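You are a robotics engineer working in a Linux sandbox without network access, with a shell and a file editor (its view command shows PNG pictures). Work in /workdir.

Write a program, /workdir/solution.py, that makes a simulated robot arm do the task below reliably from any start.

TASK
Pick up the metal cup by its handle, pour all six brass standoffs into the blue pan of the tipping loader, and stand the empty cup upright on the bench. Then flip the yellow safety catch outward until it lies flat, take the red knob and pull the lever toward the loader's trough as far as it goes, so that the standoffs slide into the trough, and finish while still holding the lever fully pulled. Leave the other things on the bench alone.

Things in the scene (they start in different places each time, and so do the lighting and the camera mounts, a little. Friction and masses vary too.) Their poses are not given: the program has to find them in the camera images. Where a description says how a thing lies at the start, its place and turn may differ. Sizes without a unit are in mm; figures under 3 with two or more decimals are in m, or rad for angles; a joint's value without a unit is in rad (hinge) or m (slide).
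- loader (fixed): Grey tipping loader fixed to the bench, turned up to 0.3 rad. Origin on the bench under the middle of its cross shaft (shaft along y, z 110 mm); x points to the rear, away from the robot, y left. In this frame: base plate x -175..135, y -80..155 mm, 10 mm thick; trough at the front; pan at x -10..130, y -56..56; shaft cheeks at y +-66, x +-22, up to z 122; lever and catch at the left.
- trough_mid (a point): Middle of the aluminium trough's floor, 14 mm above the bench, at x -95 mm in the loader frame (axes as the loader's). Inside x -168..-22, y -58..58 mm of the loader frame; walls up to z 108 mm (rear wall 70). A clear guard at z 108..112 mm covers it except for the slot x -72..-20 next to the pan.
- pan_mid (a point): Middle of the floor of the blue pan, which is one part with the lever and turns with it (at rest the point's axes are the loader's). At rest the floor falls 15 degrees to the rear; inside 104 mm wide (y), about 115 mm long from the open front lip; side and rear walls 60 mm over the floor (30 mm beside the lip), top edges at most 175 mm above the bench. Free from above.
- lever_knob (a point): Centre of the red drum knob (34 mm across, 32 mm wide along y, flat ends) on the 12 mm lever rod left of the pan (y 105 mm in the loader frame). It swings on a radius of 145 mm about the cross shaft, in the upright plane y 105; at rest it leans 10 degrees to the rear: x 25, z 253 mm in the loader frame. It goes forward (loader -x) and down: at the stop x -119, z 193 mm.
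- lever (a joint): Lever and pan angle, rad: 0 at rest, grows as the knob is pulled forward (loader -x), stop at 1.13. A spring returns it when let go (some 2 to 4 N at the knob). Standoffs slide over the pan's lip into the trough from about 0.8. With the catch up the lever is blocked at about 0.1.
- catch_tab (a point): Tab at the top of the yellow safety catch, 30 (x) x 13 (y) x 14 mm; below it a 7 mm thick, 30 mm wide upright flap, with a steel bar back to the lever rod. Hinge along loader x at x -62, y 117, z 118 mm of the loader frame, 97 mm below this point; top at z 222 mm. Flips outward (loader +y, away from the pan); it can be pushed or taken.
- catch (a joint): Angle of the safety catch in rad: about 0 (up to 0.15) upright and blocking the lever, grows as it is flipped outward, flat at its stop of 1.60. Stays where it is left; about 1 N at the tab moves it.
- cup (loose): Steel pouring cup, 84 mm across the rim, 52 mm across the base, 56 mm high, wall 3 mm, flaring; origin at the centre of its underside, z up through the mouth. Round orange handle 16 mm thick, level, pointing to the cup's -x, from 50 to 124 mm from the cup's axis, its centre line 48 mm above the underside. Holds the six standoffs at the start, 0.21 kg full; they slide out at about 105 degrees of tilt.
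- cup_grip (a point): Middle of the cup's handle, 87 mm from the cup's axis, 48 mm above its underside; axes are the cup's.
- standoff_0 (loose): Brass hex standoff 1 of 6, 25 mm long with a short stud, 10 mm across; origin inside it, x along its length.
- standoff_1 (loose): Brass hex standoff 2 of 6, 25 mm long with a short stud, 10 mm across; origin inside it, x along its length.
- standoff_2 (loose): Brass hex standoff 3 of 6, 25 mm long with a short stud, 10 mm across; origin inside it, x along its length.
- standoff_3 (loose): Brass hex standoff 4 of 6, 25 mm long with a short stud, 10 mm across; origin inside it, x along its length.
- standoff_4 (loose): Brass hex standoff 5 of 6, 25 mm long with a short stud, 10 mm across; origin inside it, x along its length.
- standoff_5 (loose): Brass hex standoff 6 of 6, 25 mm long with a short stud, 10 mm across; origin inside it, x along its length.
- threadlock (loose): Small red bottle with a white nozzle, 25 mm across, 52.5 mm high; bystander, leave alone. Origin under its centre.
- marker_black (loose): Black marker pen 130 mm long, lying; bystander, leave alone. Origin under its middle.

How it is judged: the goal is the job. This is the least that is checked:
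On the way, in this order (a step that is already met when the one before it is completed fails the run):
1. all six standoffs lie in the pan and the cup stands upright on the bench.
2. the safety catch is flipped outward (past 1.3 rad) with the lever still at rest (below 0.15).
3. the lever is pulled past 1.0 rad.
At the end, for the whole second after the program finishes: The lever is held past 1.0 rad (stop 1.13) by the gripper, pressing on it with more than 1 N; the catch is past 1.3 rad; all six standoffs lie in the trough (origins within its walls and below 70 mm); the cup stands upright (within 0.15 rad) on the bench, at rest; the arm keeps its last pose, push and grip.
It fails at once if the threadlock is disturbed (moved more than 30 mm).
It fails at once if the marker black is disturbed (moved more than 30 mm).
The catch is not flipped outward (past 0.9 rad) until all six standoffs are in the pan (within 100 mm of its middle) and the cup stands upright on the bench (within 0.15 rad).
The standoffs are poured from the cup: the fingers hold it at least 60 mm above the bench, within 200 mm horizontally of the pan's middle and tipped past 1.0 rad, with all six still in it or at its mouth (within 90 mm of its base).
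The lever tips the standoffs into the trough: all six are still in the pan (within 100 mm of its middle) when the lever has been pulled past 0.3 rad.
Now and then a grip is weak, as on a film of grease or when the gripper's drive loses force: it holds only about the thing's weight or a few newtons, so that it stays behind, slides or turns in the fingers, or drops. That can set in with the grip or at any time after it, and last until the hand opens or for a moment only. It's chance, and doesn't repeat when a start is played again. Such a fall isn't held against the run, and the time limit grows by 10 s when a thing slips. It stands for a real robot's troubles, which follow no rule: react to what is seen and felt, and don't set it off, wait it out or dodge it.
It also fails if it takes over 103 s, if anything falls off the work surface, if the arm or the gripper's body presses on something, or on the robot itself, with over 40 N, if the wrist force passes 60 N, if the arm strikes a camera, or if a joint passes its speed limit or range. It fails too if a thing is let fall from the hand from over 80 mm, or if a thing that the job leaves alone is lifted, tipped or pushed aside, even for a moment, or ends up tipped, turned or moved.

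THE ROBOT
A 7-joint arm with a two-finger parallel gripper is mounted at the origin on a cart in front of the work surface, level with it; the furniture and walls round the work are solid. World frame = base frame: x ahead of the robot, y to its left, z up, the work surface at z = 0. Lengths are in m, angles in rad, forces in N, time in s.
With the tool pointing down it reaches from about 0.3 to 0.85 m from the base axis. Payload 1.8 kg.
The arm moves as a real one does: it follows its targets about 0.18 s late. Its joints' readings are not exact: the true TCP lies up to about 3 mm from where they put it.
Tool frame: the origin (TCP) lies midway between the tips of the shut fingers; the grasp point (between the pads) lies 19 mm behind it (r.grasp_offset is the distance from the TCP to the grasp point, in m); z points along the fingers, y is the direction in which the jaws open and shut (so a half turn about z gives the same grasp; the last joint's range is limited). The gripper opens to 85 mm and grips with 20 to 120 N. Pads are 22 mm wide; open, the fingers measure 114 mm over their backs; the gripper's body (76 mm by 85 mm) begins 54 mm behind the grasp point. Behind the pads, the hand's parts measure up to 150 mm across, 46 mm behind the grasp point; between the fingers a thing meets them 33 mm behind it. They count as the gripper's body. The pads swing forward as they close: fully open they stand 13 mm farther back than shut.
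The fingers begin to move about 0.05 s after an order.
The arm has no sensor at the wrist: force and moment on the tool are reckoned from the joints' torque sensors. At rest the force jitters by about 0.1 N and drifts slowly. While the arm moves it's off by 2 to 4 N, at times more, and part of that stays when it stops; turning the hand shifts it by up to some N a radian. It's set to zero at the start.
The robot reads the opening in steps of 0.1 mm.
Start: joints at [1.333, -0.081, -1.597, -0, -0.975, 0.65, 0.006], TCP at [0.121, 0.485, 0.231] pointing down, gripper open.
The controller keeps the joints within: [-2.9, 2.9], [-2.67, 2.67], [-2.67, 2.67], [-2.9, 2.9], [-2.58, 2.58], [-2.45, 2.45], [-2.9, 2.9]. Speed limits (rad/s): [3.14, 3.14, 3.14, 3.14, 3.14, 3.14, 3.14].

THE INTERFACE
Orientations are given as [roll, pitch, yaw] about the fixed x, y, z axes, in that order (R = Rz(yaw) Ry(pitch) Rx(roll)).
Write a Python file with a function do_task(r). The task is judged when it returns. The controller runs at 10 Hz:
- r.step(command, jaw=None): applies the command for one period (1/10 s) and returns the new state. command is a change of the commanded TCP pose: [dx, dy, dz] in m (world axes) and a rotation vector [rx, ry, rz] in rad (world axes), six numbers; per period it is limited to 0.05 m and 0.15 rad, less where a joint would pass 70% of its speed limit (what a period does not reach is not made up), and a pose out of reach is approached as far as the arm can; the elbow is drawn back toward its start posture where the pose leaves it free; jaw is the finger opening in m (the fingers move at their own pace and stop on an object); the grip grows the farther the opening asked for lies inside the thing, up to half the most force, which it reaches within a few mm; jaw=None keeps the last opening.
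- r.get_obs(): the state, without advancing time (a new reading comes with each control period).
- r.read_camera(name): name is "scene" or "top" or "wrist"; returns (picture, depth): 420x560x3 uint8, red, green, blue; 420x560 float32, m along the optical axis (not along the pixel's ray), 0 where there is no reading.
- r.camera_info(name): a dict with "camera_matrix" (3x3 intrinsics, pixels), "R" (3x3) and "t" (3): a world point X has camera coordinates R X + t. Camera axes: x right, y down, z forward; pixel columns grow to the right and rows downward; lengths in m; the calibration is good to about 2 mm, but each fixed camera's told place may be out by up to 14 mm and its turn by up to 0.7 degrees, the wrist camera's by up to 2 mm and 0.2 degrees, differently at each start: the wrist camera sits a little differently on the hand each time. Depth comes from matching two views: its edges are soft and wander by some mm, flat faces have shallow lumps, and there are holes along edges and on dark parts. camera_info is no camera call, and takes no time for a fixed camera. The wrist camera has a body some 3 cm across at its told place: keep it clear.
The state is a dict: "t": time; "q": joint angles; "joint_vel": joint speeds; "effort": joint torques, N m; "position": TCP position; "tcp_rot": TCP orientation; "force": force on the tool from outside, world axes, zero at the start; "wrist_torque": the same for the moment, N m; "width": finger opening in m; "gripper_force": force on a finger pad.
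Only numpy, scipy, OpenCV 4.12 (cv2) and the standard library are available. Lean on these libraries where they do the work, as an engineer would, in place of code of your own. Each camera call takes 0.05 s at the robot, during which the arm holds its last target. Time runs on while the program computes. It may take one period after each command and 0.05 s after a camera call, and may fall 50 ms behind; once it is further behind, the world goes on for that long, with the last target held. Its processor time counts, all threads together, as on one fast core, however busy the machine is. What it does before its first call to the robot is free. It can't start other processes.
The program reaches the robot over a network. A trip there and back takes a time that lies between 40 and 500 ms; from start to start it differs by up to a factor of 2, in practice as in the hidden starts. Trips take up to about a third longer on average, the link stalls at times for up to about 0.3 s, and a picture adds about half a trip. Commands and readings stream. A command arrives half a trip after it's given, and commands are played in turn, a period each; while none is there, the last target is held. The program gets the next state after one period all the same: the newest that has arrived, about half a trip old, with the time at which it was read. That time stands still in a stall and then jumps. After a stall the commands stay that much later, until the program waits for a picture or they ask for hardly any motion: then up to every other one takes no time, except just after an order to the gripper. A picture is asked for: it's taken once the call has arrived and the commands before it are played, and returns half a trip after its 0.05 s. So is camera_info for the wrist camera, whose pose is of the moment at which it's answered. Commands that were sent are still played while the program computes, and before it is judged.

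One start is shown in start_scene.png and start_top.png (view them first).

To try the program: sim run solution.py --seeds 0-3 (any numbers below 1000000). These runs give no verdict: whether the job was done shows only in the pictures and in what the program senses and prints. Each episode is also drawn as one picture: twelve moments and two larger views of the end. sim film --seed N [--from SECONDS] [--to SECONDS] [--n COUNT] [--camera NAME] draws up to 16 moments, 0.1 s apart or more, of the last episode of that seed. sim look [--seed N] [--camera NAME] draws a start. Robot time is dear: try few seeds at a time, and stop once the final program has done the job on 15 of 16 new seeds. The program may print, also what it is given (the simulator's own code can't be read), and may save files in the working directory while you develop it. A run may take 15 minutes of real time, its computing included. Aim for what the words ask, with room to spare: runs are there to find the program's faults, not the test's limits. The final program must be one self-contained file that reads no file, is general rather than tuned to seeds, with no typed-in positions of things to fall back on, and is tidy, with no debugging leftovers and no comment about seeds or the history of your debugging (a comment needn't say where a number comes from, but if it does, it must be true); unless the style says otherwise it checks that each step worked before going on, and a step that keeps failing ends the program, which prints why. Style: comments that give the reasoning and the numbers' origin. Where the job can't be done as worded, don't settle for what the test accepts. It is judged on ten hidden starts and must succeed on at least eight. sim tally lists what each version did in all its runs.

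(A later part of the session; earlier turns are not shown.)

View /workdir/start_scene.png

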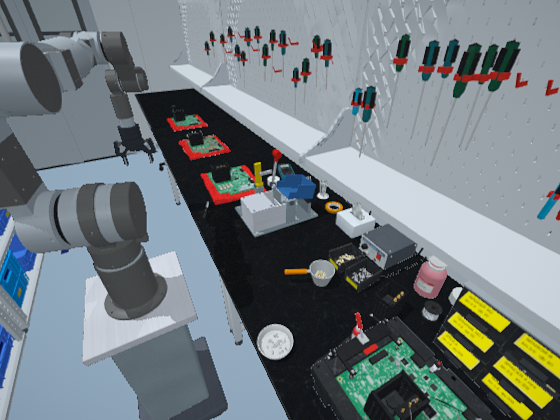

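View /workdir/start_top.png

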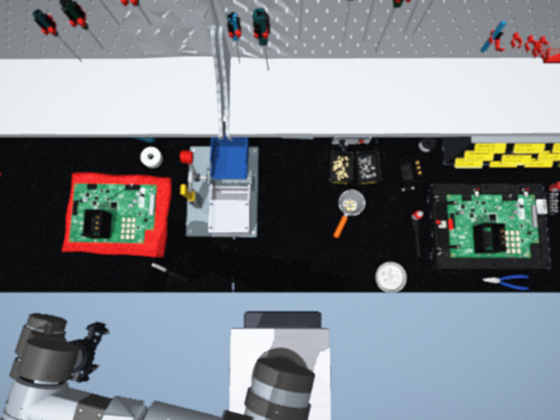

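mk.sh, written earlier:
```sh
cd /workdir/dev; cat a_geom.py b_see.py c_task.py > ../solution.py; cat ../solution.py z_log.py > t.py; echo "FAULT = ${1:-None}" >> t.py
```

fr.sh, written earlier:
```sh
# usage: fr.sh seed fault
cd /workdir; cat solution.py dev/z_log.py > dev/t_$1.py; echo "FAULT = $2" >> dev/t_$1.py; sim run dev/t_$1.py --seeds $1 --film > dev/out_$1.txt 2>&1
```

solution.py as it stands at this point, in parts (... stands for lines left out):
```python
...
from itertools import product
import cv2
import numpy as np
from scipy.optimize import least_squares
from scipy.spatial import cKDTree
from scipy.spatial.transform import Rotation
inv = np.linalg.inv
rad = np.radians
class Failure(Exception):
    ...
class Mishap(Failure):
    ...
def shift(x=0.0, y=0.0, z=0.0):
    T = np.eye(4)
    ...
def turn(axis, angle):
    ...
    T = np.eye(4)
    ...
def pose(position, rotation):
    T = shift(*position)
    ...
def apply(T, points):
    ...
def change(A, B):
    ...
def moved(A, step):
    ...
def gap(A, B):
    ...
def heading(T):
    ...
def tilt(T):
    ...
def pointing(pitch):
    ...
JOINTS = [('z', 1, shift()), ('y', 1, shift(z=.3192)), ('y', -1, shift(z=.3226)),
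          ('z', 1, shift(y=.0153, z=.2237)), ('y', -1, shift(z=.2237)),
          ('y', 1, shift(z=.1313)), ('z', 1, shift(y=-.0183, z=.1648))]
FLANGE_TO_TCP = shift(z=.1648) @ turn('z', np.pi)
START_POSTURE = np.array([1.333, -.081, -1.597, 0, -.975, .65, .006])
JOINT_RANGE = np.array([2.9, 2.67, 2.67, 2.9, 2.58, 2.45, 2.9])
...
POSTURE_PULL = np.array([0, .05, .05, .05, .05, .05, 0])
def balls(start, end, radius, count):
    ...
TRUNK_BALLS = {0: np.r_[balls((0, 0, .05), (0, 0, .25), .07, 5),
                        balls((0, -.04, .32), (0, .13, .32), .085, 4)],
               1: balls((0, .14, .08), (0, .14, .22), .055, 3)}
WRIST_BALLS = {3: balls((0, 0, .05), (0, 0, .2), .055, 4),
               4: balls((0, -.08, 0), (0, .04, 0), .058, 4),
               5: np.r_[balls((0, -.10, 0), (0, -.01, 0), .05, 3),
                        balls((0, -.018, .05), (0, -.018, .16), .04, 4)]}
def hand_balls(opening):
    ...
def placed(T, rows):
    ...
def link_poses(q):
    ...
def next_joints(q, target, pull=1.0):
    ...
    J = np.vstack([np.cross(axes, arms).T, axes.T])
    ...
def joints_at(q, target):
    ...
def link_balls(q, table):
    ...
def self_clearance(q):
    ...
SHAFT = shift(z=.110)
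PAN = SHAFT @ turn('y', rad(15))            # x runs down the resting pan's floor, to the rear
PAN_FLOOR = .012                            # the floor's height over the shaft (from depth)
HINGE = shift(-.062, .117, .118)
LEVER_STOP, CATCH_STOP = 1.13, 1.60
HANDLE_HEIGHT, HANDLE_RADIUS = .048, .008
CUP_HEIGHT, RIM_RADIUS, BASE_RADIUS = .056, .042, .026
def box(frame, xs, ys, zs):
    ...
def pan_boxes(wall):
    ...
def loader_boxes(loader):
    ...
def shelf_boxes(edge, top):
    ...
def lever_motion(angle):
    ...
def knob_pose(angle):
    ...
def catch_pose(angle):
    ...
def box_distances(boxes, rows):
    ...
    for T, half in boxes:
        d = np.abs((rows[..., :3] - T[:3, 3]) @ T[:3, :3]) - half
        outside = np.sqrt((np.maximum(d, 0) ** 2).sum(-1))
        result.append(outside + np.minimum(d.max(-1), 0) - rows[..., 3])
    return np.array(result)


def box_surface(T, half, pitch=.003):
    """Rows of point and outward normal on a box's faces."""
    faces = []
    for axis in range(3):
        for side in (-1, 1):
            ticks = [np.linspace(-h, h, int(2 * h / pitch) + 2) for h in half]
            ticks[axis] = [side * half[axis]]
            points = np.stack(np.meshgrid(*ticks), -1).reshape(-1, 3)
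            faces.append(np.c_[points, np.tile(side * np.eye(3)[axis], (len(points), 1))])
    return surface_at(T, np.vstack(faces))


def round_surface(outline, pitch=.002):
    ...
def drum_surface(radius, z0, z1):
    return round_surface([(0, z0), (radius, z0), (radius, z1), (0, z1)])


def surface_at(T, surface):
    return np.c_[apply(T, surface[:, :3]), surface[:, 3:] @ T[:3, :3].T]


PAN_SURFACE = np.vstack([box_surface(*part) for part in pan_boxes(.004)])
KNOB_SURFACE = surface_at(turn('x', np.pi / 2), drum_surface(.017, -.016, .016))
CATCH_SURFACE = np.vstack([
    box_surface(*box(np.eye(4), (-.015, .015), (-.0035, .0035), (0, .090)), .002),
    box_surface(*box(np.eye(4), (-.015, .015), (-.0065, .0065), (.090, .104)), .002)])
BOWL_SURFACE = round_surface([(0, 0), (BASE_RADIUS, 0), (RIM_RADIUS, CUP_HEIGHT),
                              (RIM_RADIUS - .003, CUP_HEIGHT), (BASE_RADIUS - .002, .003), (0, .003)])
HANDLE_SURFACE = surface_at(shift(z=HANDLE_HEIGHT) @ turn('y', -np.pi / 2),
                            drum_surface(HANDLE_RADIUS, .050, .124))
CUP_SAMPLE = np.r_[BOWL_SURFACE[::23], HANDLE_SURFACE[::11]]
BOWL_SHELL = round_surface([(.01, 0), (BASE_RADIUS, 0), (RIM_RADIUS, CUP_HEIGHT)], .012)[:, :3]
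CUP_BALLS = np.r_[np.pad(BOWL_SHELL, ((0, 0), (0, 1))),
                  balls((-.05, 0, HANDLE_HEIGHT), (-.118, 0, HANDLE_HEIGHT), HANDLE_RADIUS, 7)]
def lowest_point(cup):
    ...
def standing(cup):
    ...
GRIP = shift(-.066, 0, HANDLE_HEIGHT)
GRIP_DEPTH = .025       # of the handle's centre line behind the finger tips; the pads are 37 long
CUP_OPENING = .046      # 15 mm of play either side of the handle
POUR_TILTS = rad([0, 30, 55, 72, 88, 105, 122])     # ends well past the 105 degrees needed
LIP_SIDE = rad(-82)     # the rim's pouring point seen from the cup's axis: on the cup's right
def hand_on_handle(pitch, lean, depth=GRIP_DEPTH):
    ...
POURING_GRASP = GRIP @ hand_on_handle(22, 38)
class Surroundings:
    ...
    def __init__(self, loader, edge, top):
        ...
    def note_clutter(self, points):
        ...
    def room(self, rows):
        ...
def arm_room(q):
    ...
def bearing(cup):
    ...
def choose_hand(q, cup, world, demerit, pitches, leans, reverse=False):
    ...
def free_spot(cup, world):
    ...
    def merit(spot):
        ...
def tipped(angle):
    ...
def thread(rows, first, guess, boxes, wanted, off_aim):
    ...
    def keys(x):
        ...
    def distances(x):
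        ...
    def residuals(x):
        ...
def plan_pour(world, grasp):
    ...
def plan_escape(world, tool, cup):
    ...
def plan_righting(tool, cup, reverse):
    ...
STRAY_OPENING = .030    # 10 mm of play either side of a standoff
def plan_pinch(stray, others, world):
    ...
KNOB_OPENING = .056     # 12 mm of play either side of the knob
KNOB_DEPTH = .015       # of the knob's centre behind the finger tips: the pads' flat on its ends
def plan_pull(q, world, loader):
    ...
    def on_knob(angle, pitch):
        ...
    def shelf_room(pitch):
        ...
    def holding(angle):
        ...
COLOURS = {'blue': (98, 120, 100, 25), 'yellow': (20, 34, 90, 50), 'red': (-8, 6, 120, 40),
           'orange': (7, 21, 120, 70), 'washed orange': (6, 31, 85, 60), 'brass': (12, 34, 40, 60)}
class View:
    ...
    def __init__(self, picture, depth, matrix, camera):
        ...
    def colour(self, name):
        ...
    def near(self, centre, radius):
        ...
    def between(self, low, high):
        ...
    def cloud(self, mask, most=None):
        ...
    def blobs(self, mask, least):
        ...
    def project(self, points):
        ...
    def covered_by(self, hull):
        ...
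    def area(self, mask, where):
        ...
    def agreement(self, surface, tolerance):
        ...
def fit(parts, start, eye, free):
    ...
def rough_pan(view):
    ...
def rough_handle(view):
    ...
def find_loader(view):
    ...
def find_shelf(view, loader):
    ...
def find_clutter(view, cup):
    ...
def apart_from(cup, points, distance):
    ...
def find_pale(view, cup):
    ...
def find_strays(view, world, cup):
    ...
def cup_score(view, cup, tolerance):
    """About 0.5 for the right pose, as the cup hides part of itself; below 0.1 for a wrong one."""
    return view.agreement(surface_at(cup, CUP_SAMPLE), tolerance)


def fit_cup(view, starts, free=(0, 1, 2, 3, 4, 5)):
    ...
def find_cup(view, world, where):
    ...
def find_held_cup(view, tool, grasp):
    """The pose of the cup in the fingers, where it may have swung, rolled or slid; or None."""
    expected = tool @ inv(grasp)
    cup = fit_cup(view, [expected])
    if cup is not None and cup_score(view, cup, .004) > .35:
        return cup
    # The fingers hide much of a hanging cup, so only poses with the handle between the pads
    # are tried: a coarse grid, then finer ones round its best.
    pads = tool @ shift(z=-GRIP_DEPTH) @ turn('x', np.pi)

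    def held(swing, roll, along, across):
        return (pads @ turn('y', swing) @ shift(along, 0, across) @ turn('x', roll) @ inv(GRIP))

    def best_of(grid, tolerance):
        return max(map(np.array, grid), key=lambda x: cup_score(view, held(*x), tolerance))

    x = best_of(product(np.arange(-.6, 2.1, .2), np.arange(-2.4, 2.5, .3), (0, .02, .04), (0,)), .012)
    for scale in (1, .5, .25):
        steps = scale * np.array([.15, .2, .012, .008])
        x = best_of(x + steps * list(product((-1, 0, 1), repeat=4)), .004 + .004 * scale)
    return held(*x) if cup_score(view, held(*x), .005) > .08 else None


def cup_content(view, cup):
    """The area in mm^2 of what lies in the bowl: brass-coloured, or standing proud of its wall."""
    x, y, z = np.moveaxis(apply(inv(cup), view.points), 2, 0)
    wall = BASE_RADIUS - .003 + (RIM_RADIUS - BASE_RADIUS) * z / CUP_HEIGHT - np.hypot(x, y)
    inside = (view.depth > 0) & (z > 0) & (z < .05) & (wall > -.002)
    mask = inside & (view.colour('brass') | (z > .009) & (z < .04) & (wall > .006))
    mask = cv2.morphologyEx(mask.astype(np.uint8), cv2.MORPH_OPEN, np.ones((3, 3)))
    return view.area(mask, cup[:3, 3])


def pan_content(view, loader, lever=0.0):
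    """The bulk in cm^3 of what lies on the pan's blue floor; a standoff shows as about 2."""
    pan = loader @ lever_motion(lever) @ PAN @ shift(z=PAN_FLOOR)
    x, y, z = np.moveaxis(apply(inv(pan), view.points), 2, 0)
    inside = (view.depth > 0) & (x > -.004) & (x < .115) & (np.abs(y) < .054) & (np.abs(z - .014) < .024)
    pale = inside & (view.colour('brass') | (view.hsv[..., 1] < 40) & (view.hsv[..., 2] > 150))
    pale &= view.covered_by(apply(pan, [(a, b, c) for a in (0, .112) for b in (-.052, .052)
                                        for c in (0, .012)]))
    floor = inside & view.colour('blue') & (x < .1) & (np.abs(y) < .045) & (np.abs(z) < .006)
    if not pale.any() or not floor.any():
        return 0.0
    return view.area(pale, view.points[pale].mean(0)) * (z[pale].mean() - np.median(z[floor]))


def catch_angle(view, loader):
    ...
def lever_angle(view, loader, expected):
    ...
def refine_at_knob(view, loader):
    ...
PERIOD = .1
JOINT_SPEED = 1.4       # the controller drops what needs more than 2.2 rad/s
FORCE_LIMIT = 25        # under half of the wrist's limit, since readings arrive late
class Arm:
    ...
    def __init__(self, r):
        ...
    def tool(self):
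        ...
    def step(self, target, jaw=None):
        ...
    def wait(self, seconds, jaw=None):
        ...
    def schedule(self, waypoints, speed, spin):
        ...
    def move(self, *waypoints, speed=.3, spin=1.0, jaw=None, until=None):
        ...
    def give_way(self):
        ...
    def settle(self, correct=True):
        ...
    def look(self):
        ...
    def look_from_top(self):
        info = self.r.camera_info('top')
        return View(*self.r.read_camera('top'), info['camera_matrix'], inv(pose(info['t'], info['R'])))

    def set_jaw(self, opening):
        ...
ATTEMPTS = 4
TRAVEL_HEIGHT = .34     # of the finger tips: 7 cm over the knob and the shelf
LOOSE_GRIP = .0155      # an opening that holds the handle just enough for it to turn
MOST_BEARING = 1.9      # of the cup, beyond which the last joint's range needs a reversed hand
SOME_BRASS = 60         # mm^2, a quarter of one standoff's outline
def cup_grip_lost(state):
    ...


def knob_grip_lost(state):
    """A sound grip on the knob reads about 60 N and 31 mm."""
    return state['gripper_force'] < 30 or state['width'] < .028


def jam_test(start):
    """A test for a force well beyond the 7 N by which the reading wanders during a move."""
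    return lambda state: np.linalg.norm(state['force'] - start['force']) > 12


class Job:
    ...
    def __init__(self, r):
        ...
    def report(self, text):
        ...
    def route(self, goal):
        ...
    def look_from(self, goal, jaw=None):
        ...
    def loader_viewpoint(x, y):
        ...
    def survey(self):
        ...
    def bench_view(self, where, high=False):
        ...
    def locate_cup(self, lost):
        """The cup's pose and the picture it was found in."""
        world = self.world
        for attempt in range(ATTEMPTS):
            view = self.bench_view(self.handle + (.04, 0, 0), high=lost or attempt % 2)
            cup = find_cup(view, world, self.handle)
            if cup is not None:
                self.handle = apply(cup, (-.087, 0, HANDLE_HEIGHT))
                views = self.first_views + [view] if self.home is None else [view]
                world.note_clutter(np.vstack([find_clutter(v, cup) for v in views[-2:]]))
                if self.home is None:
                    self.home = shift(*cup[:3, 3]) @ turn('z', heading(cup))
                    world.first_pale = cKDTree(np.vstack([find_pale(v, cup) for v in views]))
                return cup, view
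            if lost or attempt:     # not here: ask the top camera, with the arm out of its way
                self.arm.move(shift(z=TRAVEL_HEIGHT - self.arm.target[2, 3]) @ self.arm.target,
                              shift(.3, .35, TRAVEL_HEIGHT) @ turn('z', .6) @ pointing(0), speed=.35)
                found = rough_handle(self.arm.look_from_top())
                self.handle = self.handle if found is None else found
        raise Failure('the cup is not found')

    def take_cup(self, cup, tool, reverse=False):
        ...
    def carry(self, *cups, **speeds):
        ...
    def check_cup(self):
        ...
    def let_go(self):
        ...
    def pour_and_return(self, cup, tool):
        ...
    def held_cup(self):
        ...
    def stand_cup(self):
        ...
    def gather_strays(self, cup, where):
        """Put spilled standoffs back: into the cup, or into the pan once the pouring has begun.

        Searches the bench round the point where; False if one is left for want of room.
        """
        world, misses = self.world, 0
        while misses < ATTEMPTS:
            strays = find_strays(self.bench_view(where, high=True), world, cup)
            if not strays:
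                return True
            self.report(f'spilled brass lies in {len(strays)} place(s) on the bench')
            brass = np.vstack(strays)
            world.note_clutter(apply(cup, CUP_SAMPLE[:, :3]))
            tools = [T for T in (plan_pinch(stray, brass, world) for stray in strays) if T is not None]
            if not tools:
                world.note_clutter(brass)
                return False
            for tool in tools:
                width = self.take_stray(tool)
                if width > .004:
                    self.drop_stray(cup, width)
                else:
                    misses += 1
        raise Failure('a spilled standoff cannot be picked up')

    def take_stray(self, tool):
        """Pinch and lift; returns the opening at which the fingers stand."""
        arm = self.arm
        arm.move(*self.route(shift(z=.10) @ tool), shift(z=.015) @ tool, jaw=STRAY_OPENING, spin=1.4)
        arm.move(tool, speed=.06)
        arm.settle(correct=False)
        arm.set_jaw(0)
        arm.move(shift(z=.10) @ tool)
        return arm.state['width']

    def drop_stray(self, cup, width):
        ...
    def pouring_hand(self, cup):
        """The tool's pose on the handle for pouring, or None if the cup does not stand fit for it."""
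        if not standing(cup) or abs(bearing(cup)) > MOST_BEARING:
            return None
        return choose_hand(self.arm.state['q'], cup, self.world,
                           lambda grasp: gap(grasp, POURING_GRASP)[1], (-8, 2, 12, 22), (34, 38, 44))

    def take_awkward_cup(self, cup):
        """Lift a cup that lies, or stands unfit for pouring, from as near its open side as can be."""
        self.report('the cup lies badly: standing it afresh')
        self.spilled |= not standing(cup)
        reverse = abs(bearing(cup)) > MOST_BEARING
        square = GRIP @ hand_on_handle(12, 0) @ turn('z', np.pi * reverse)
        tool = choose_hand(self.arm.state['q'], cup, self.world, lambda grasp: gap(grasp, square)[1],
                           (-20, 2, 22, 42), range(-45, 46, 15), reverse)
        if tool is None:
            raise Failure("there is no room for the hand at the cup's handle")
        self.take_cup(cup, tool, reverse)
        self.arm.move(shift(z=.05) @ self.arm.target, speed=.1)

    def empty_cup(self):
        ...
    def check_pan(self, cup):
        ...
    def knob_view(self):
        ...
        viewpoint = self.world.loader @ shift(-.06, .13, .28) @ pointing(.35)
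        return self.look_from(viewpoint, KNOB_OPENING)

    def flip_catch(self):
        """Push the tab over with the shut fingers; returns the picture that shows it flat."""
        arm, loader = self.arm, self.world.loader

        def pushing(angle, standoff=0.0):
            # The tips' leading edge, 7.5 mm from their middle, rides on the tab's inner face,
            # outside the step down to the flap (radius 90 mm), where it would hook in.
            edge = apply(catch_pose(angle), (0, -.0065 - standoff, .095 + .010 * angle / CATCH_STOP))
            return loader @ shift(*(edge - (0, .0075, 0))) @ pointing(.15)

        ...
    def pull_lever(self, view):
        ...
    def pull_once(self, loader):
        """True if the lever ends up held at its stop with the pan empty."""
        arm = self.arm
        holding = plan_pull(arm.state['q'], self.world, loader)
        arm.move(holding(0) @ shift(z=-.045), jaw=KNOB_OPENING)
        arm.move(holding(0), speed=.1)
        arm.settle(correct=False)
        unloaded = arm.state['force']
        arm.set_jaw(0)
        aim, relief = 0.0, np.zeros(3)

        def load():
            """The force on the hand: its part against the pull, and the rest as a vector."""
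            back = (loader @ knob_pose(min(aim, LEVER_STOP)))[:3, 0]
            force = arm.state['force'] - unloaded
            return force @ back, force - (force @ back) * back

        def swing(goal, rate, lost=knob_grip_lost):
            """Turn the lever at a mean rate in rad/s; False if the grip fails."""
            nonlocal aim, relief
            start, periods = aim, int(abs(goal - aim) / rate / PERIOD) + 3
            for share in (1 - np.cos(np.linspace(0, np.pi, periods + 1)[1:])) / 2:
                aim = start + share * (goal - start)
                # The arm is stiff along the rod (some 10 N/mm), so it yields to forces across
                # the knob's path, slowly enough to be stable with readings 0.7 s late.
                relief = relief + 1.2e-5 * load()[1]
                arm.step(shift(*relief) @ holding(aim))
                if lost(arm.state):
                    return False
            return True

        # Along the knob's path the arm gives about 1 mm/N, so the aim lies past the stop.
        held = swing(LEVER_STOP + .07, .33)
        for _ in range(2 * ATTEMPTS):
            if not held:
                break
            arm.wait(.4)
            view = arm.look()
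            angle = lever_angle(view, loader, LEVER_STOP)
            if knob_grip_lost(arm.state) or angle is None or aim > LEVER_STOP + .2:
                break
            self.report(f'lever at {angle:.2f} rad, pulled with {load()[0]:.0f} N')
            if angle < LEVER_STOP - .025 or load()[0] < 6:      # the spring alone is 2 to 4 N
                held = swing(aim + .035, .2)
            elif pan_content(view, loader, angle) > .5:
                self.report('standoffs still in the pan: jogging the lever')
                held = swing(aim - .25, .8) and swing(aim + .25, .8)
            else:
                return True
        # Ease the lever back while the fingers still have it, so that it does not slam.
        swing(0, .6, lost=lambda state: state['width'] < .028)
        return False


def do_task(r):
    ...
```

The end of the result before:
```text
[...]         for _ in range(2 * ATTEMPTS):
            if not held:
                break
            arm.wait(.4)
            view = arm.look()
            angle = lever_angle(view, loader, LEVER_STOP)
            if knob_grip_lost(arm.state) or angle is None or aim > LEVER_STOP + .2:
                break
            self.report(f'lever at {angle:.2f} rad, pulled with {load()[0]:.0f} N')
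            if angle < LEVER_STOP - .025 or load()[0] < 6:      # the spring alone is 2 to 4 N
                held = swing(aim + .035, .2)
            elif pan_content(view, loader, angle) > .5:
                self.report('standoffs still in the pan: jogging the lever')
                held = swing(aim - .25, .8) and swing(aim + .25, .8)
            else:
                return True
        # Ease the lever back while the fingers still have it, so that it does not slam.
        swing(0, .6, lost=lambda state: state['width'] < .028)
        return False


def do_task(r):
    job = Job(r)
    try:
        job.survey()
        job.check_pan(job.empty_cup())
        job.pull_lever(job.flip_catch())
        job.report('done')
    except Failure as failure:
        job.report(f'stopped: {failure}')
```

```bash
cd /workdir && sed -n 365,665p solution.py; awk 'length>100{print FILENAME": "FNR": "length}' solution.py; python3 -m pyflakes solution.py 2>&1 | head
```

```text
                   key=lambda offer: offer[0])
    return best[2] if best[1] > 0 else None


def free_spot(cup, world):
    """An upright pose near the given one with room for a cup that lands tilted or falls over.

    It is well in from the bench's front edge, yet clear of the shelf.
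    """
    def merit(spot):
        around = placed(spot, np.array([(.02, 0, .04, 0), (-.07, 0, .06, 0)]))
        return min(world.room(around), .12) - .15 * gap(spot, cup)[0]

    return max((shift(world.edge - before - cup[0, 3], dy) @ cup
                for before in (.17, .20, .23) for dy in np.arange(-4, 5) * .03), key=merit)


def tipped(angle):
    """The cup tipped toward +x about its pouring lip, with the lip at the origin."""
    return turn('y', angle) @ shift(-RIM_RADIUS, 0, -CUP_HEIGHT) @ turn('z', -LIP_SIDE)


def thread(rows, first, guess, boxes, wanted, off_aim):
    """Shifts that take a body clear through the boxes, and the least clearance on the way.

    The path has key places (first, then those to be found from guess) and a place midway
    between each two. rows are the body's balls and wanted the clearance at every place.
    off_aim(keys) gives further residuals.
    """
    count = len(guess) + 1
    blend = np.array([np.interp(np.arange(2 * count - 1) / 2, np.arange(count), row)
                      for row in np.eye(count)]).T

    def keys(x):
        return np.vstack([first, x.reshape(-1, 3)])

    def distances(x):
        return box_distances(boxes, rows + np.pad(blend @ keys(x), ((0, 0), (0, 1)))[:, None])

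    def residuals(x):
        crowding = (np.maximum(wanted[:, None] - distances(x), 0) ** 4).sum(2) ** .25
        length = np.diff(keys(x), axis=0)
        return np.r_[3 * crowding.ravel(), off_aim(keys(x)).ravel(), .2 * length.ravel()]

    best = least_squares(residuals, np.ravel(guess), x_scale=.01, ftol=3e-3, max_nfev=20).x
    return [shift(*place) for place in blend @ keys(best)], distances(best).min()


def plan_pour(world, grasp):
    """Cup poses from upright beside the loader to fully tipped with the lip low in the pan.

    The shelf may overhang the pan, so the lip's places are optimised for clearance.
    """
    loader = world.loader
    # At full tilt the wrist lies to the right, over free bench. Its camera is then at the
    # shelf's height, so the nearer the shelf, the more the wrist is swung toward the robot.
    wrist_side = rad(np.interp(world.edge - loader[0, 3], (.07, .13), (-109, -97)))
    back = -(tipped(POUR_TILTS[-1]) @ grasp)[:3, 2]
    direction = turn('z', wrist_side - np.arctan2(back[1], back[0]))
    tilts = np.interp(np.arange(2 * len(POUR_TILTS) - 1) / 2, range(len(POUR_TILTS)), POUR_TILTS)
    turns = [direction @ tipped(angle) for angle in tilts]
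    carried = np.r_[CUP_BALLS, placed(grasp, hand_balls(2 * HANDLE_RADIUS))]
    first = apply(loader, (0, -.150, .235))
    first[0] = min(first[0], world.edge - .085)
    guess = apply(loader, [(0, -.08, .22), (0, -.03, .20), (.02, -.01, .18)] + [(.04, -.01, .16)] * 3)
    guess[:3, 0] = np.minimum(guess[:3, 0], world.edge - .06)
    # Aim: 45 mm over the middle of the floor, for a soft landing; the standoffs fly some
    # 25 mm on from the lip. Their distance from the open front (x) weighs most.
    aim = apply(loader, (.062, -.020, .150)) - .025 * direction[:3, 0]
    # Clearance: wide on the way in, 12 mm at the pan, which is only 20 mm wider than the cup.
    places, room = thread(
        np.array([placed(T, carried) for T in turns]), first, guess, world.boxes,
        np.interp(tilts, rad([30, 72]), [.025, .012]),
        lambda lips: (lips[POUR_TILTS > rad(85)] - aim) @ loader[:3, :3] * (1, .7, .6))
    if room < 0:
        raise Failure('there is no room to pour between the pan and the shelf')
    return [place @ T for place, T in zip(places, turns)]


def plan_escape(world, tool, cup):
    """Tool poses that lift the held cup, unturned, to where it can swing freely."""
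    rise = np.array([min(world.edge - .16 - tool[0, 3], 0), 0, max(.31 - tool[2, 3], 0)])
    rows = np.r_[placed(cup, CUP_BALLS), placed(tool, hand_balls(2 * HANDLE_RADIUS))]
    guess = rise * np.array([(.3, 0, .1), (.7, 0, .4), (1, 0, 1)])
    places, _ = thread(np.array([rows] * 7), np.zeros(3), guess, world.boxes, np.full(7, .012),
                       lambda keys: keys[-1] - rise)
    return [place @ tool for place in places[1:]]


def plan_righting(tool, cup, reverse):
    """Tool poses that land a cup hanging askew and roll it upright on the bench.

    The hand keeps its orientation and the handle turns between the pads, while the cup's
    lowest point stays put on the bench.
    """
    pads = apply(inv(cup), apply(tool, (0, 0, -GRIP_DEPTH)))
    held = shift(np.clip(pads[0], -.124, -.05), 0, HANDLE_HEIGHT)
    along = np.cross((0, 0, 1), tool[:3, 1]) * (-1 if reverse else 1)   # level, between the pads
    swing = change(cup, turn('z', np.arctan2(along[1], along[0])))[3:]
    offset = tool[:3, 3] - (cup @ held)[:3, 3]
    # A steep cup is brought in from its low side, so that an early touch drags it upright.
    lead = np.r_[cup[:2, 2] * .03 * (tilt(cup) > .6), min(.012 + .02 * tilt(cup), lowest_point(cup)[2])]
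    poses, steps = [], 8
    for i in range(steps + 1):
        cup = shift(z=-lowest_point(cup)[2]) @ cup
        # Pressing 2 mm gives the bench some 5 N to grip the cup's edge with.
        press = .002 * min(1, tilt(cup) / .3)
        poses.append(pose((cup @ held)[:3, 3] + offset - (0, 0, press), tool[:3, :3]))
        if i < steps:
            contact = shift(*lowest_point(cup))
            cup = moved(contact, np.r_[0, 0, 0, swing / steps]) @ inv(contact) @ cup
    return [shift(*lead) @ poses[0]] + poses


STRAY_OPENING = .030    # 10 mm of play either side of a standoff


def plan_pinch(stray, others, world):
    """An upright tool pose that takes a lying standoff across its length, or None.

    stray holds the points of one patch of brass; others those of all of them, to be kept from
    under the finger tips.
    """
    floor = world.loader[2, 3]
    offers = []
    for yaw in rad(np.arange(-90, 90, 15)):
        for x, y, _ in stray[::len(stray) // 25 + 1]:
            tool = shift(x, y, floor + .002) @ turn('z', yaw) @ pointing(0)
            along, across, _ = np.abs(apply(inv(tool), others)).T
            between = (along < .011) & (across < STRAY_OPENING / 2 - .002)
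            under = (along < .014) & (np.abs(across - STRAY_OPENING / 2 - .004) < .006)
            merit = (between * (1 - across / .008)).sum() - under.sum()
            offers.append((merit, tool))
    for _, tool in sorted(offers, key=lambda offer: -offer[0])[:40]:
        if world.room(placed(tool, np.r_[hand_balls(STRAY_OPENING), hand_balls(0)])) > .004:
            return tool
    return None


KNOB_OPENING = .056     # 12 mm of play either side of the knob
KNOB_DEPTH = .015       # of the knob's centre behind the finger tips: the pads' flat on its ends


def plan_pull(q, world, loader):
    """A function that gives the tool's pose on the knob for a lever angle.

    A hand that does not turn with the lever makes the knob creep out of the pads. So it starts
    leaning as far to the rear as the shelf allows and ends as far forward as the arm allows.
    """
    def on_knob(angle, pitch):
        return (loader @ shift(*knob_pose(angle)[:3, 3]) @ pointing(pitch)
                @ shift(-forward, 0, KNOB_DEPTH))

    def shelf_room(pitch):
        return box_distances(world.shelf, placed(on_knob(0, pitch), hand)).min()

    hand = np.r_[hand_balls(KNOB_OPENING), [(0, 0, -.33, .14)]]         # the last is the wrist
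    hand[hand[:, 2] < -.05, 3] += .010                  # more margin for all but the fingers
    pitches, forward = np.arange(-.4, .35, .1), 0.0
    first = next((p for p in pitches if shelf_room(p) > .007), max(pitches, key=shelf_room))
    # Where the knob nearly touches the shelf, the pads take it a little before its centre.
    forward = np.clip(.006 - shelf_room(first), 0, .007)
    q = joints_at(q, on_knob(0, first))
    last = next((p for p in np.arange(first + LEVER_STOP, .2, -.1)
                 if arm_room(joints_at(q, on_knob(LEVER_STOP, p))) > .05), .2)

    def holding(angle):
        # Past the stop the target moves square to the tool, the way in which the arm is soft.
        beyond, angle = max(angle - LEVER_STOP, 0), min(angle, LEVER_STOP)
        return on_knob(angle, first + (last - first) * angle / LEVER_STOP) @ shift(-.145 * beyond)

    return holding


# ---------------------------------------------------------------------------------- perception

# OpenCV hue range (0..180), least saturation and least value of each colour. Over the black
# bench the wrist camera overexposes, which washes the orange handle out toward yellow.
COLOURS = {'blue': (98, 120, 100, 25), 'yellow': (20, 34, 90, 50), 'red': (-8, 6, 120, 40),
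           'orange': (7, 21, 120, 70), 'washed orange': (6, 31, 85, 60), 'brass': (12, 34, 40, 60)}


class View:
    """One picture with a world point for each pixel."""

    def __init__(self, picture, depth, matrix, camera):
        self.matrix, self.camera, self.eye, self.depth = matrix, camera, camera[:3, 3], depth
        self.hsv = cv2.cvtColor(picture, cv2.COLOR_RGB2HSV)
        v, u = np.indices(depth.shape)
        self.rays = np.dstack([u, v, np.ones_like(u)]) @ (camera[:3, :3] @ inv(matrix)).T
        self.points = self.eye + self.rays * depth[..., None]
        # Depth is smeared across edges, so pixels on steep slopes or beside holes are dropped.
        slope = cv2.morphologyEx(depth, cv2.MORPH_GRADIENT, np.ones((3, 3)))
        self.valid = (depth > 0) & (slope < .03 * depth)
        self.bright = self.hsv[..., 2] > 60         # leaves out the black bench and gripper

    def colour(self, name):
        low, high, saturation, value = COLOURS[name]
        hue = (self.hsv[..., 0].astype(int) - low) % 180
        return (hue <= high - low) & (self.hsv[..., 1] >= saturation) & (self.hsv[..., 2] >= value)

    def near(self, centre, radius):
        return ((self.points - centre) ** 2).sum(2) < radius ** 2

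    def between(self, low, high):
        return (self.points[..., 2] > low) & (self.points[..., 2] < high)

    def cloud(self, mask, most=None):
        points = self.points[mask & self.valid]
        return points[::len(points) // most + 1] if most else points

    def blobs(self, mask, least):
        """The point clouds of a mask's connected patches, the largest first."""
        _, labels, stats, _ = cv2.connectedComponentsWithStats(mask.astype(np.uint8))
        order = [i for i in np.argsort(-stats[:, 4]) if i and stats[i, 4] >= least]
        return [cloud for cloud in (self.cloud(labels == i) for i in order[:6])
                if len(cloud) >= least / 2]

    def project(self, points):
        """Pixel columns and rows, and depths, of world points."""
        scaled = apply(inv(self.camera), points) @ self.matrix.T
        depth = np.maximum(scaled[:, 2], .01)
        return np.int32(np.round(scaled[:, :2] / depth[:, None])), depth

    def covered_by(self, hull):
        """Mask of the pixels that the convex hull of the given world points covers."""
        mask = np.zeros(self.depth.shape, np.uint8)
        return cv2.fillConvexPoly(mask, cv2.convexHull(self.project(hull)[0]), 1) > 0

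    def area(self, mask, where):
        """The mask's area in mm^2 at the distance of the point where."""
        return mask.sum() * (1000 * self.project([where])[1][0] / self.matrix[0, 0]) ** 2

    def agreement(self, surface, tolerance):
        """The share of a surface's near side that is seen, less the share that is seen through."""
        points = surface[((self.eye - surface[:, :3]) * surface[:, 3:]).sum(1) > 0, :3]
        pixels, depth = self.project(points)
        inside = ((pixels >= 0) & (pixels < self.depth.shape[::-1])).all(1)
        u, v = pixels[inside].T
        beyond = self.depth[v, u] - depth[inside]
        seen = (np.abs(beyond) < tolerance) & (self.hsv[v, u, 2] > 40)
        return (seen.sum() - (beyond > tolerance).sum()) / len(points)


def fit(parts, start, eye, free):
    """Point-to-plane ICP of (model surface, measured points) pairs, from the pose start.

    free lists the model's freedoms among x, y, z, roll, pitch, yaw (0..5). Returns the pose
    and the share of the points within 3 mm of the model, the mean over the parts.
    """
    T, local_eye = start, apply(inv(start), eye)
    facing = [s[((local_eye - s[:, :3]) * s[:, 3:]).sum(1) > 0] for s, _ in parts]
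    trees = [cKDTree(s[:, :3], balanced_tree=False) for s in facing]
    for scale in np.geomspace(.012, .002, 14):
        rows, errors, shares = [], [], []
        for (_, points), surface, tree in zip(parts, facing, trees):
            local = apply(inv(T), points)
            distance, index = tree.query(local)
            normal = surface[index, 3:]
            weight = 1 / (1 + (distance / scale) ** 2) / np.sqrt(len(points))
            rows.append(np.c_[normal, np.cross(local, normal)] * weight[:, None])
            errors.append(((local - surface[index, :3]) * normal).sum(1) * weight)
            shares.append(np.mean(distance < .003))
        A = np.vstack(rows)[:, free]
        damping = np.diag(np.repeat([3e-3, 1e-5], 3)[free])    # holds what the view leaves open
        step = np.zeros(6)
        step[free] = np.linalg.solve(A.T @ A + damping, A.T @ np.concatenate(errors))
        T = T @ moved(np.eye(4), step)
    return T, np.mean(shares)


def rough_pan(view):
    """The middle of the largest blue patch at the pan's height, or None."""
    patches = view.blobs(view.colour('blue') & view.between(.07, .20), 150)
    return np.median(patches[0], axis=0) if patches else None


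def rough_handle(view):
    """The middle of the largest orange patch shaped like the 74 x 16 mm handle, or None."""
    for cloud in view.blobs(view.colour('orange') & view.between(-.03, .20), 30):
        length, width = np.sqrt(12 * np.linalg.eigvalsh(np.cov(cloud[:, :2].T)))[::-1]
        if .045 < length < .10 and width < .03:
            return cloud.mean(0)
    return None


def find_loader(view):
    """The resting loader's pose from its pan and knob, or None."""
    pan = rough_pan(view)
    if pan is None:
        return None
    around = view.near(pan, .22)
    blue = view.cloud(view.colour('blue') & view.near(pan, .11), 700)
    red = view.cloud(view.colour('red') & around & view.between(.238, .28), 250)
    if len(red) < 30:
        return None
    parts = [(PAN_SURFACE, blue), (surface_at(knob_pose(0), KNOB_SURFACE), red)]
    # The knob fixes the place well but not the turn, so the turn's whole range is tried.
    starts = [shift(*np.median(red, axis=0)[:2]) @ turn('z', yaw) @ shift(-.019, -.105)
              for yaw in (-.2, 0, .2)]
    loader, share = max((fit(parts, start, view.eye, [0, 1, 2, 5]) for start in starts),
solution.py: 272: 102
solution.py: 429: 102
solution.py: 466: 104
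solution.py: 786: 102
solution.py: 807: 105
solution.py: 945: 103
solution.py: 1079: 101
solution.py: 1228: 103
solution.py: 1243: 101
solution.py: 1265: 102
solution.py: 1269: 101
solution.py: 1272: 102
solution.py: 1277: 101
solution.py: 1338: 101
```

```bash
cd /workdir && python3 - <<'E'
import re
def sub(f,a,b):
    s=open(f).read(); assert s.count(a)==1,(f,a,s.count(a)); open(f,'w').write(s.replace(a,b))
def anysub(a,b):
    fs=[f for f in ('dev/a_geom.py','dev/b_see.py','dev/c_task.py') if a in open(f).read()]
    assert len(fs)==1,(a,fs); sub(fs[0],a,b)
anysub("""        swing(0, .6, lost=lambda state: state['width'] < .028)
""","""        if not swing(0, .6, lost=knob_gone):
            arm.give_way()
""")
anysub('''def jam_test(start):''','''def knob_gone(state):
    """The fingers no longer guide the knob: they are empty, or they press on it from outside."""
    return (state['gripper_force'] < 1 or state['width'] < .028
            or np.linalg.norm(state['force']) > FORCE_LIMIT)


def jam_test(start):''')
anysub("""                              (RIM_RADIUS - .003, CUP_HEIGHT), (BASE_RADIUS - .002, .003), (0, .003)])""",
"""                              (RIM_RADIUS - .003, CUP_HEIGHT), (BASE_RADIUS - .002, .003),
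                              (0, .003)])""")
anysub("""    guess = apply(loader, [(0, -.08, .22), (0, -.03, .20), (.02, -.01, .18)] + [(.04, -.01, .16)] * 3)""",
"""    guess = apply(loader, [(0, -.08, .22), (0, -.03, .20), (.02, -.01, .18)]
                  + [(.04, -.01, .16)] * 3)""")
anysub("""    lead = np.r_[cup[:2, 2] * .03 * (tilt(cup) > .6), min(.012 + .02 * tilt(cup), lowest_point(cup)[2])]""",
"""    lead = np.r_[cup[:2, 2] * .03 * (tilt(cup) > .6),
                 min(.012 + .02 * tilt(cup), lowest_point(cup)[2])]""")
anysub("""    x = best_of(product(np.arange(-.6, 2.1, .2), np.arange(-2.4, 2.5, .3), (0, .02, .04), (0,)), .012)""",
"""    coarse = product(np.arange(-.6, 2.1, .2), np.arange(-2.4, 2.5, .3), (0, .02, .04), (0,))
    x = best_of(coarse, .012)""")
anysub("""    inside = (view.depth > 0) & (x > -.004) & (x < .115) & (np.abs(y) < .054) & (np.abs(z - .014) < .024)""",
"""    inside = ((view.depth > 0) & (x > -.004) & (x < .115) & (np.abs(y) < .054)
              & (np.abs(z - .014) < .024))""")
anysub("""        return View(*self.r.read_camera('top'), info['camera_matrix'], inv(pose(info['t'], info['R'])))""",
"""        camera = inv(pose(info['t'], info['R']))
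        return View(*self.r.read_camera('top'), info['camera_matrix'], camera)""")
anysub("""                self.arm.move(shift(z=TRAVEL_HEIGHT - self.arm.target[2, 3]) @ self.arm.target,
                              shift(.3, .35, TRAVEL_HEIGHT) @ turn('z', .6) @ pointing(0), speed=.35)""",
"""                aside = shift(.3, .35, TRAVEL_HEIGHT) @ turn('z', .6) @ pointing(0)
                self.arm.move(shift(z=TRAVEL_HEIGHT - self.arm.target[2, 3]) @ self.arm.target,
                              aside, speed=.35)""")
anysub("""            tools = [T for T in (plan_pinch(stray, brass, world) for stray in strays) if T is not None]
""","""            tools = [plan_pinch(stray, brass, world) for stray in strays]
            tools = [tool for tool in tools if tool is not None]
""")
anysub("""        arm.move(*self.route(shift(z=.10) @ tool), shift(z=.015) @ tool, jaw=STRAY_OPENING, spin=1.4)""",
"""        arm.move(*self.route(shift(z=.10) @ tool), shift(z=.015) @ tool,
                 jaw=STRAY_OPENING, spin=1.4)""")
anysub('''"""The tool's pose on the handle for pouring, or None if the cup does not stand fit for it."""''',
'''"""The tool's pose on the handle for pouring, or None if the cup stands unfit for it."""''')
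anysub("""                           lambda grasp: gap(grasp, POURING_GRASP)[1], (-8, 2, 12, 22), (34, 38, 44))""",
"""                           lambda grasp: gap(grasp, POURING_GRASP)[1],
                           (-8, 2, 12, 22), (34, 38, 44))""")
anysub('''"""Lift a cup that lies, or stands unfit for pouring, from as near its open side as can be."""''',
'''"""Lift a cup that lies or stands unfit for pouring, from its open side if possible."""''')
anysub("""        tool = choose_hand(self.arm.state['q'], cup, self.world, lambda grasp: gap(grasp, square)[1],
""","""        tool = choose_hand(self.arm.state['q'], cup, self.world,
                           lambda grasp: gap(grasp, square)[1],
""")
anysub("""                return view
            angle = max""","""                return view
            angle = max""") if False else None
E
sh dev/mk.sh; awk 'length>100{print FILENAME": "FNR": "length": "$0}' solution.py
python3 - <<'E'
import ast,re
s=open('/workdir/solution.py').read()
t=ast.parse(s)
names=set()
for n in ast.walk(t):
    if isinstance(n,(ast.FunctionDef,ast.ClassDef)): names.add(n.name)
    if isinstance(n,ast.Name) and isinstance(n.ctx,ast.Store): names.add(n.id)
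    if isinstance(n,ast.Attribute) and isinstance(n.ctx,ast.Store): names.add(n.attr)
for n in sorted(names):
    if len(re.findall(r'\b'+n+r'\b',s))<2: print('unused',n)
E
grep -n -i "seed\|debug\|open(" solution.py; cat dev/fr.sh; tail -5 dev/out_17.txt; grep -n "FAULT" dev/z_log.py
```

```text
solution.py: 1355: 101:             edge = apply(catch_pose(angle), (0, -.0065 - standoff, .095 + .010 * angle / CATCH_STOP))
unused CATCH_SURFACE
unused do_task
# usage: fr.sh seed fault
cd /workdir; cat solution.py dev/z_log.py > dev/t_$1.py; echo "FAULT = $2" >> dev/t_$1.py; sim run dev/t_$1.py --seeds $1 --film > dev/out_$1.txt 2>&1
     57.5 s  done
    end 0.030992 65.50562024116516
    /workdir/dev/logs/228145983.pkl
seed 17 drawn, picture: /workdir/pics/film_28_17.png
1 run
13:            if FAULT:
18:                if F['t0'] is None and held and eval(FAULT[0], dict(o=o, R=R, F=F, z=o['position'][2])):
19:                    F['t0'] = o['t']; print('FAULT', o['t'])
21:                    if F['jaw'] > .03 or o['t'] > F['t0'] + FAULT[2]: F['over'] = True; jaw = F['jaw']
22:                    else: jaw = FAULT[1]
```

```bash
cd /workdir && python3 - <<'E'
def anysub(a,b):
    fs=[f for f in ('dev/a_geom.py','dev/b_see.py','dev/c_task.py') if a in open(f).read()]
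    assert len(fs)==1,(a,fs); s=open(fs[0]).read(); assert s.count(a)==1; open(fs[0],'w').write(s.replace(a,b))
anysub("""CATCH_SURFACE = np.vstack([
    box_surface(*box(np.eye(4), (-.015, .015), (-.0035, .0035), (0, .090)), .002),
    box_surface(*box(np.eye(4), (-.015, .015), (-.0065, .0065), (.090, .104)), .002)])
""","")
anysub("def pushing(angle, standoff=0.0):","def pushing(angle, short=0.0):")
anysub("-.0065 - standoff, .095","-.0065 - short, .095")
E
sh dev/mk.sh; grep -n "box_surface(" solution.py; F=$(tail -1 dev/t_17.py | sed 's/FAULT = //'); echo "$F"; cat dev/z_log.py; sh dev/fr.sh 17 "$F"; cat dev/out_17.txt
```

```text
233:def box_surface(T, half, pitch=.003):
266:PAN_SURFACE = np.vstack([box_surface(*part) for part in pan_boxes(.004)])
('o["width"]>.03 and z<.232', .0325, 99)


INSPECT = True
_do = do_task
def do_task(r):
    import pickle, os, traceback, time
    np.set_printoptions(precision=4, suppress=True)
    log, views, notes = [], [], []
    F = dict(t0=None, over=False, jaw=.085, tipped=False)
    class W:
        grasp_offset = r.grasp_offset
        def step(s, c, jaw=None):
            if FAULT:
                o = r.get_obs(); R = Rotation.from_euler('xyz', o['tcp_rot']).as_matrix()
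                if jaw is not None: F['jaw'] = jaw
                held = F['jaw'] == 0 and (.012 < o['width'] < .018 or .03 < o['width'] < .033 and o['gripper_force'] > 40)
                if held and R[1, 2] > .9: F['tipped'] = True
                if F['t0'] is None and held and eval(FAULT[0], dict(o=o, R=R, F=F, z=o['position'][2])):
                    F['t0'] = o['t']; print('FAULT', o['t'])
                if F['t0'] is not None and not F['over']:
                    if F['jaw'] > .03 or o['t'] > F['t0'] + FAULT[2]: F['over'] = True; jaw = F['jaw']
                    else: jaw = FAULT[1]
            o = r.step(c, jaw); log.append((o, np.array(c), jaw)); return o
        def __getattr__(s, n): return getattr(r, n)
    init = View.__init__
    def spy(s, *a):
        views.append((a, r.get_obs())); init(s, *a)
    View.__init__ = spy
    jobs = []; ji = Job.__init__
    def spyj(s, r): jobs.append(s); ji(s, r)
    Job.__init__ = spyj
    try:
        _do(W())
        if INSPECT:
            a = jobs[0].arm; L = jobs[0].world.loader
            a.wait(1.0); print('end', a.state['width'], a.state['gripper_force'])
            a.set_jaw(.06); a.move(a.target @ shift(z=-.05))
            jobs[0].look_from(L @ shift(-.03, 0, .25) @ pointing(0), 0)
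    except Exception: traceback.print_exc(); print(traceback.format_exc())
    finally:
        View.__init__ = init; Job.__init__ = ji
        name = '/workdir/dev/logs/%d.pkl' % (time.time() * 1000 % 1e9)
        pickle.dump((log, views), open(name, 'wb')); print(name)
seed 17: ran (61.08 s, 1.14 s of it while the program computed)
  peaks (forces smoothed over 0.04 s; joint_speed as a share of its limit): {'wrist_N': 24.18, 'joint_speed': 0.42}
  printed:
      3.2 s  loader at [0.524 0.022], turned -0.27
     18.2 s  the cup is emptied over the pan
     30.3 s  the empty cup stands on the bench
     32.9 s  the pan holds 10.6 cm^3 of brass
     39.3 s  the catch lies flat (1.59 rad)
    FAULT 44.45
     45.1 s  the lever is not held at its stop: taking the knob again
     54.9 s  lever at 1.14 rad, pulled with 12 N
     54.9 s  done
    end 0.030992 65.87430596351624
    /workdir/dev/logs/228738539.pkl
seed 17 drawn, picture: /workdir/pics/film_31_17.png
1 run
```

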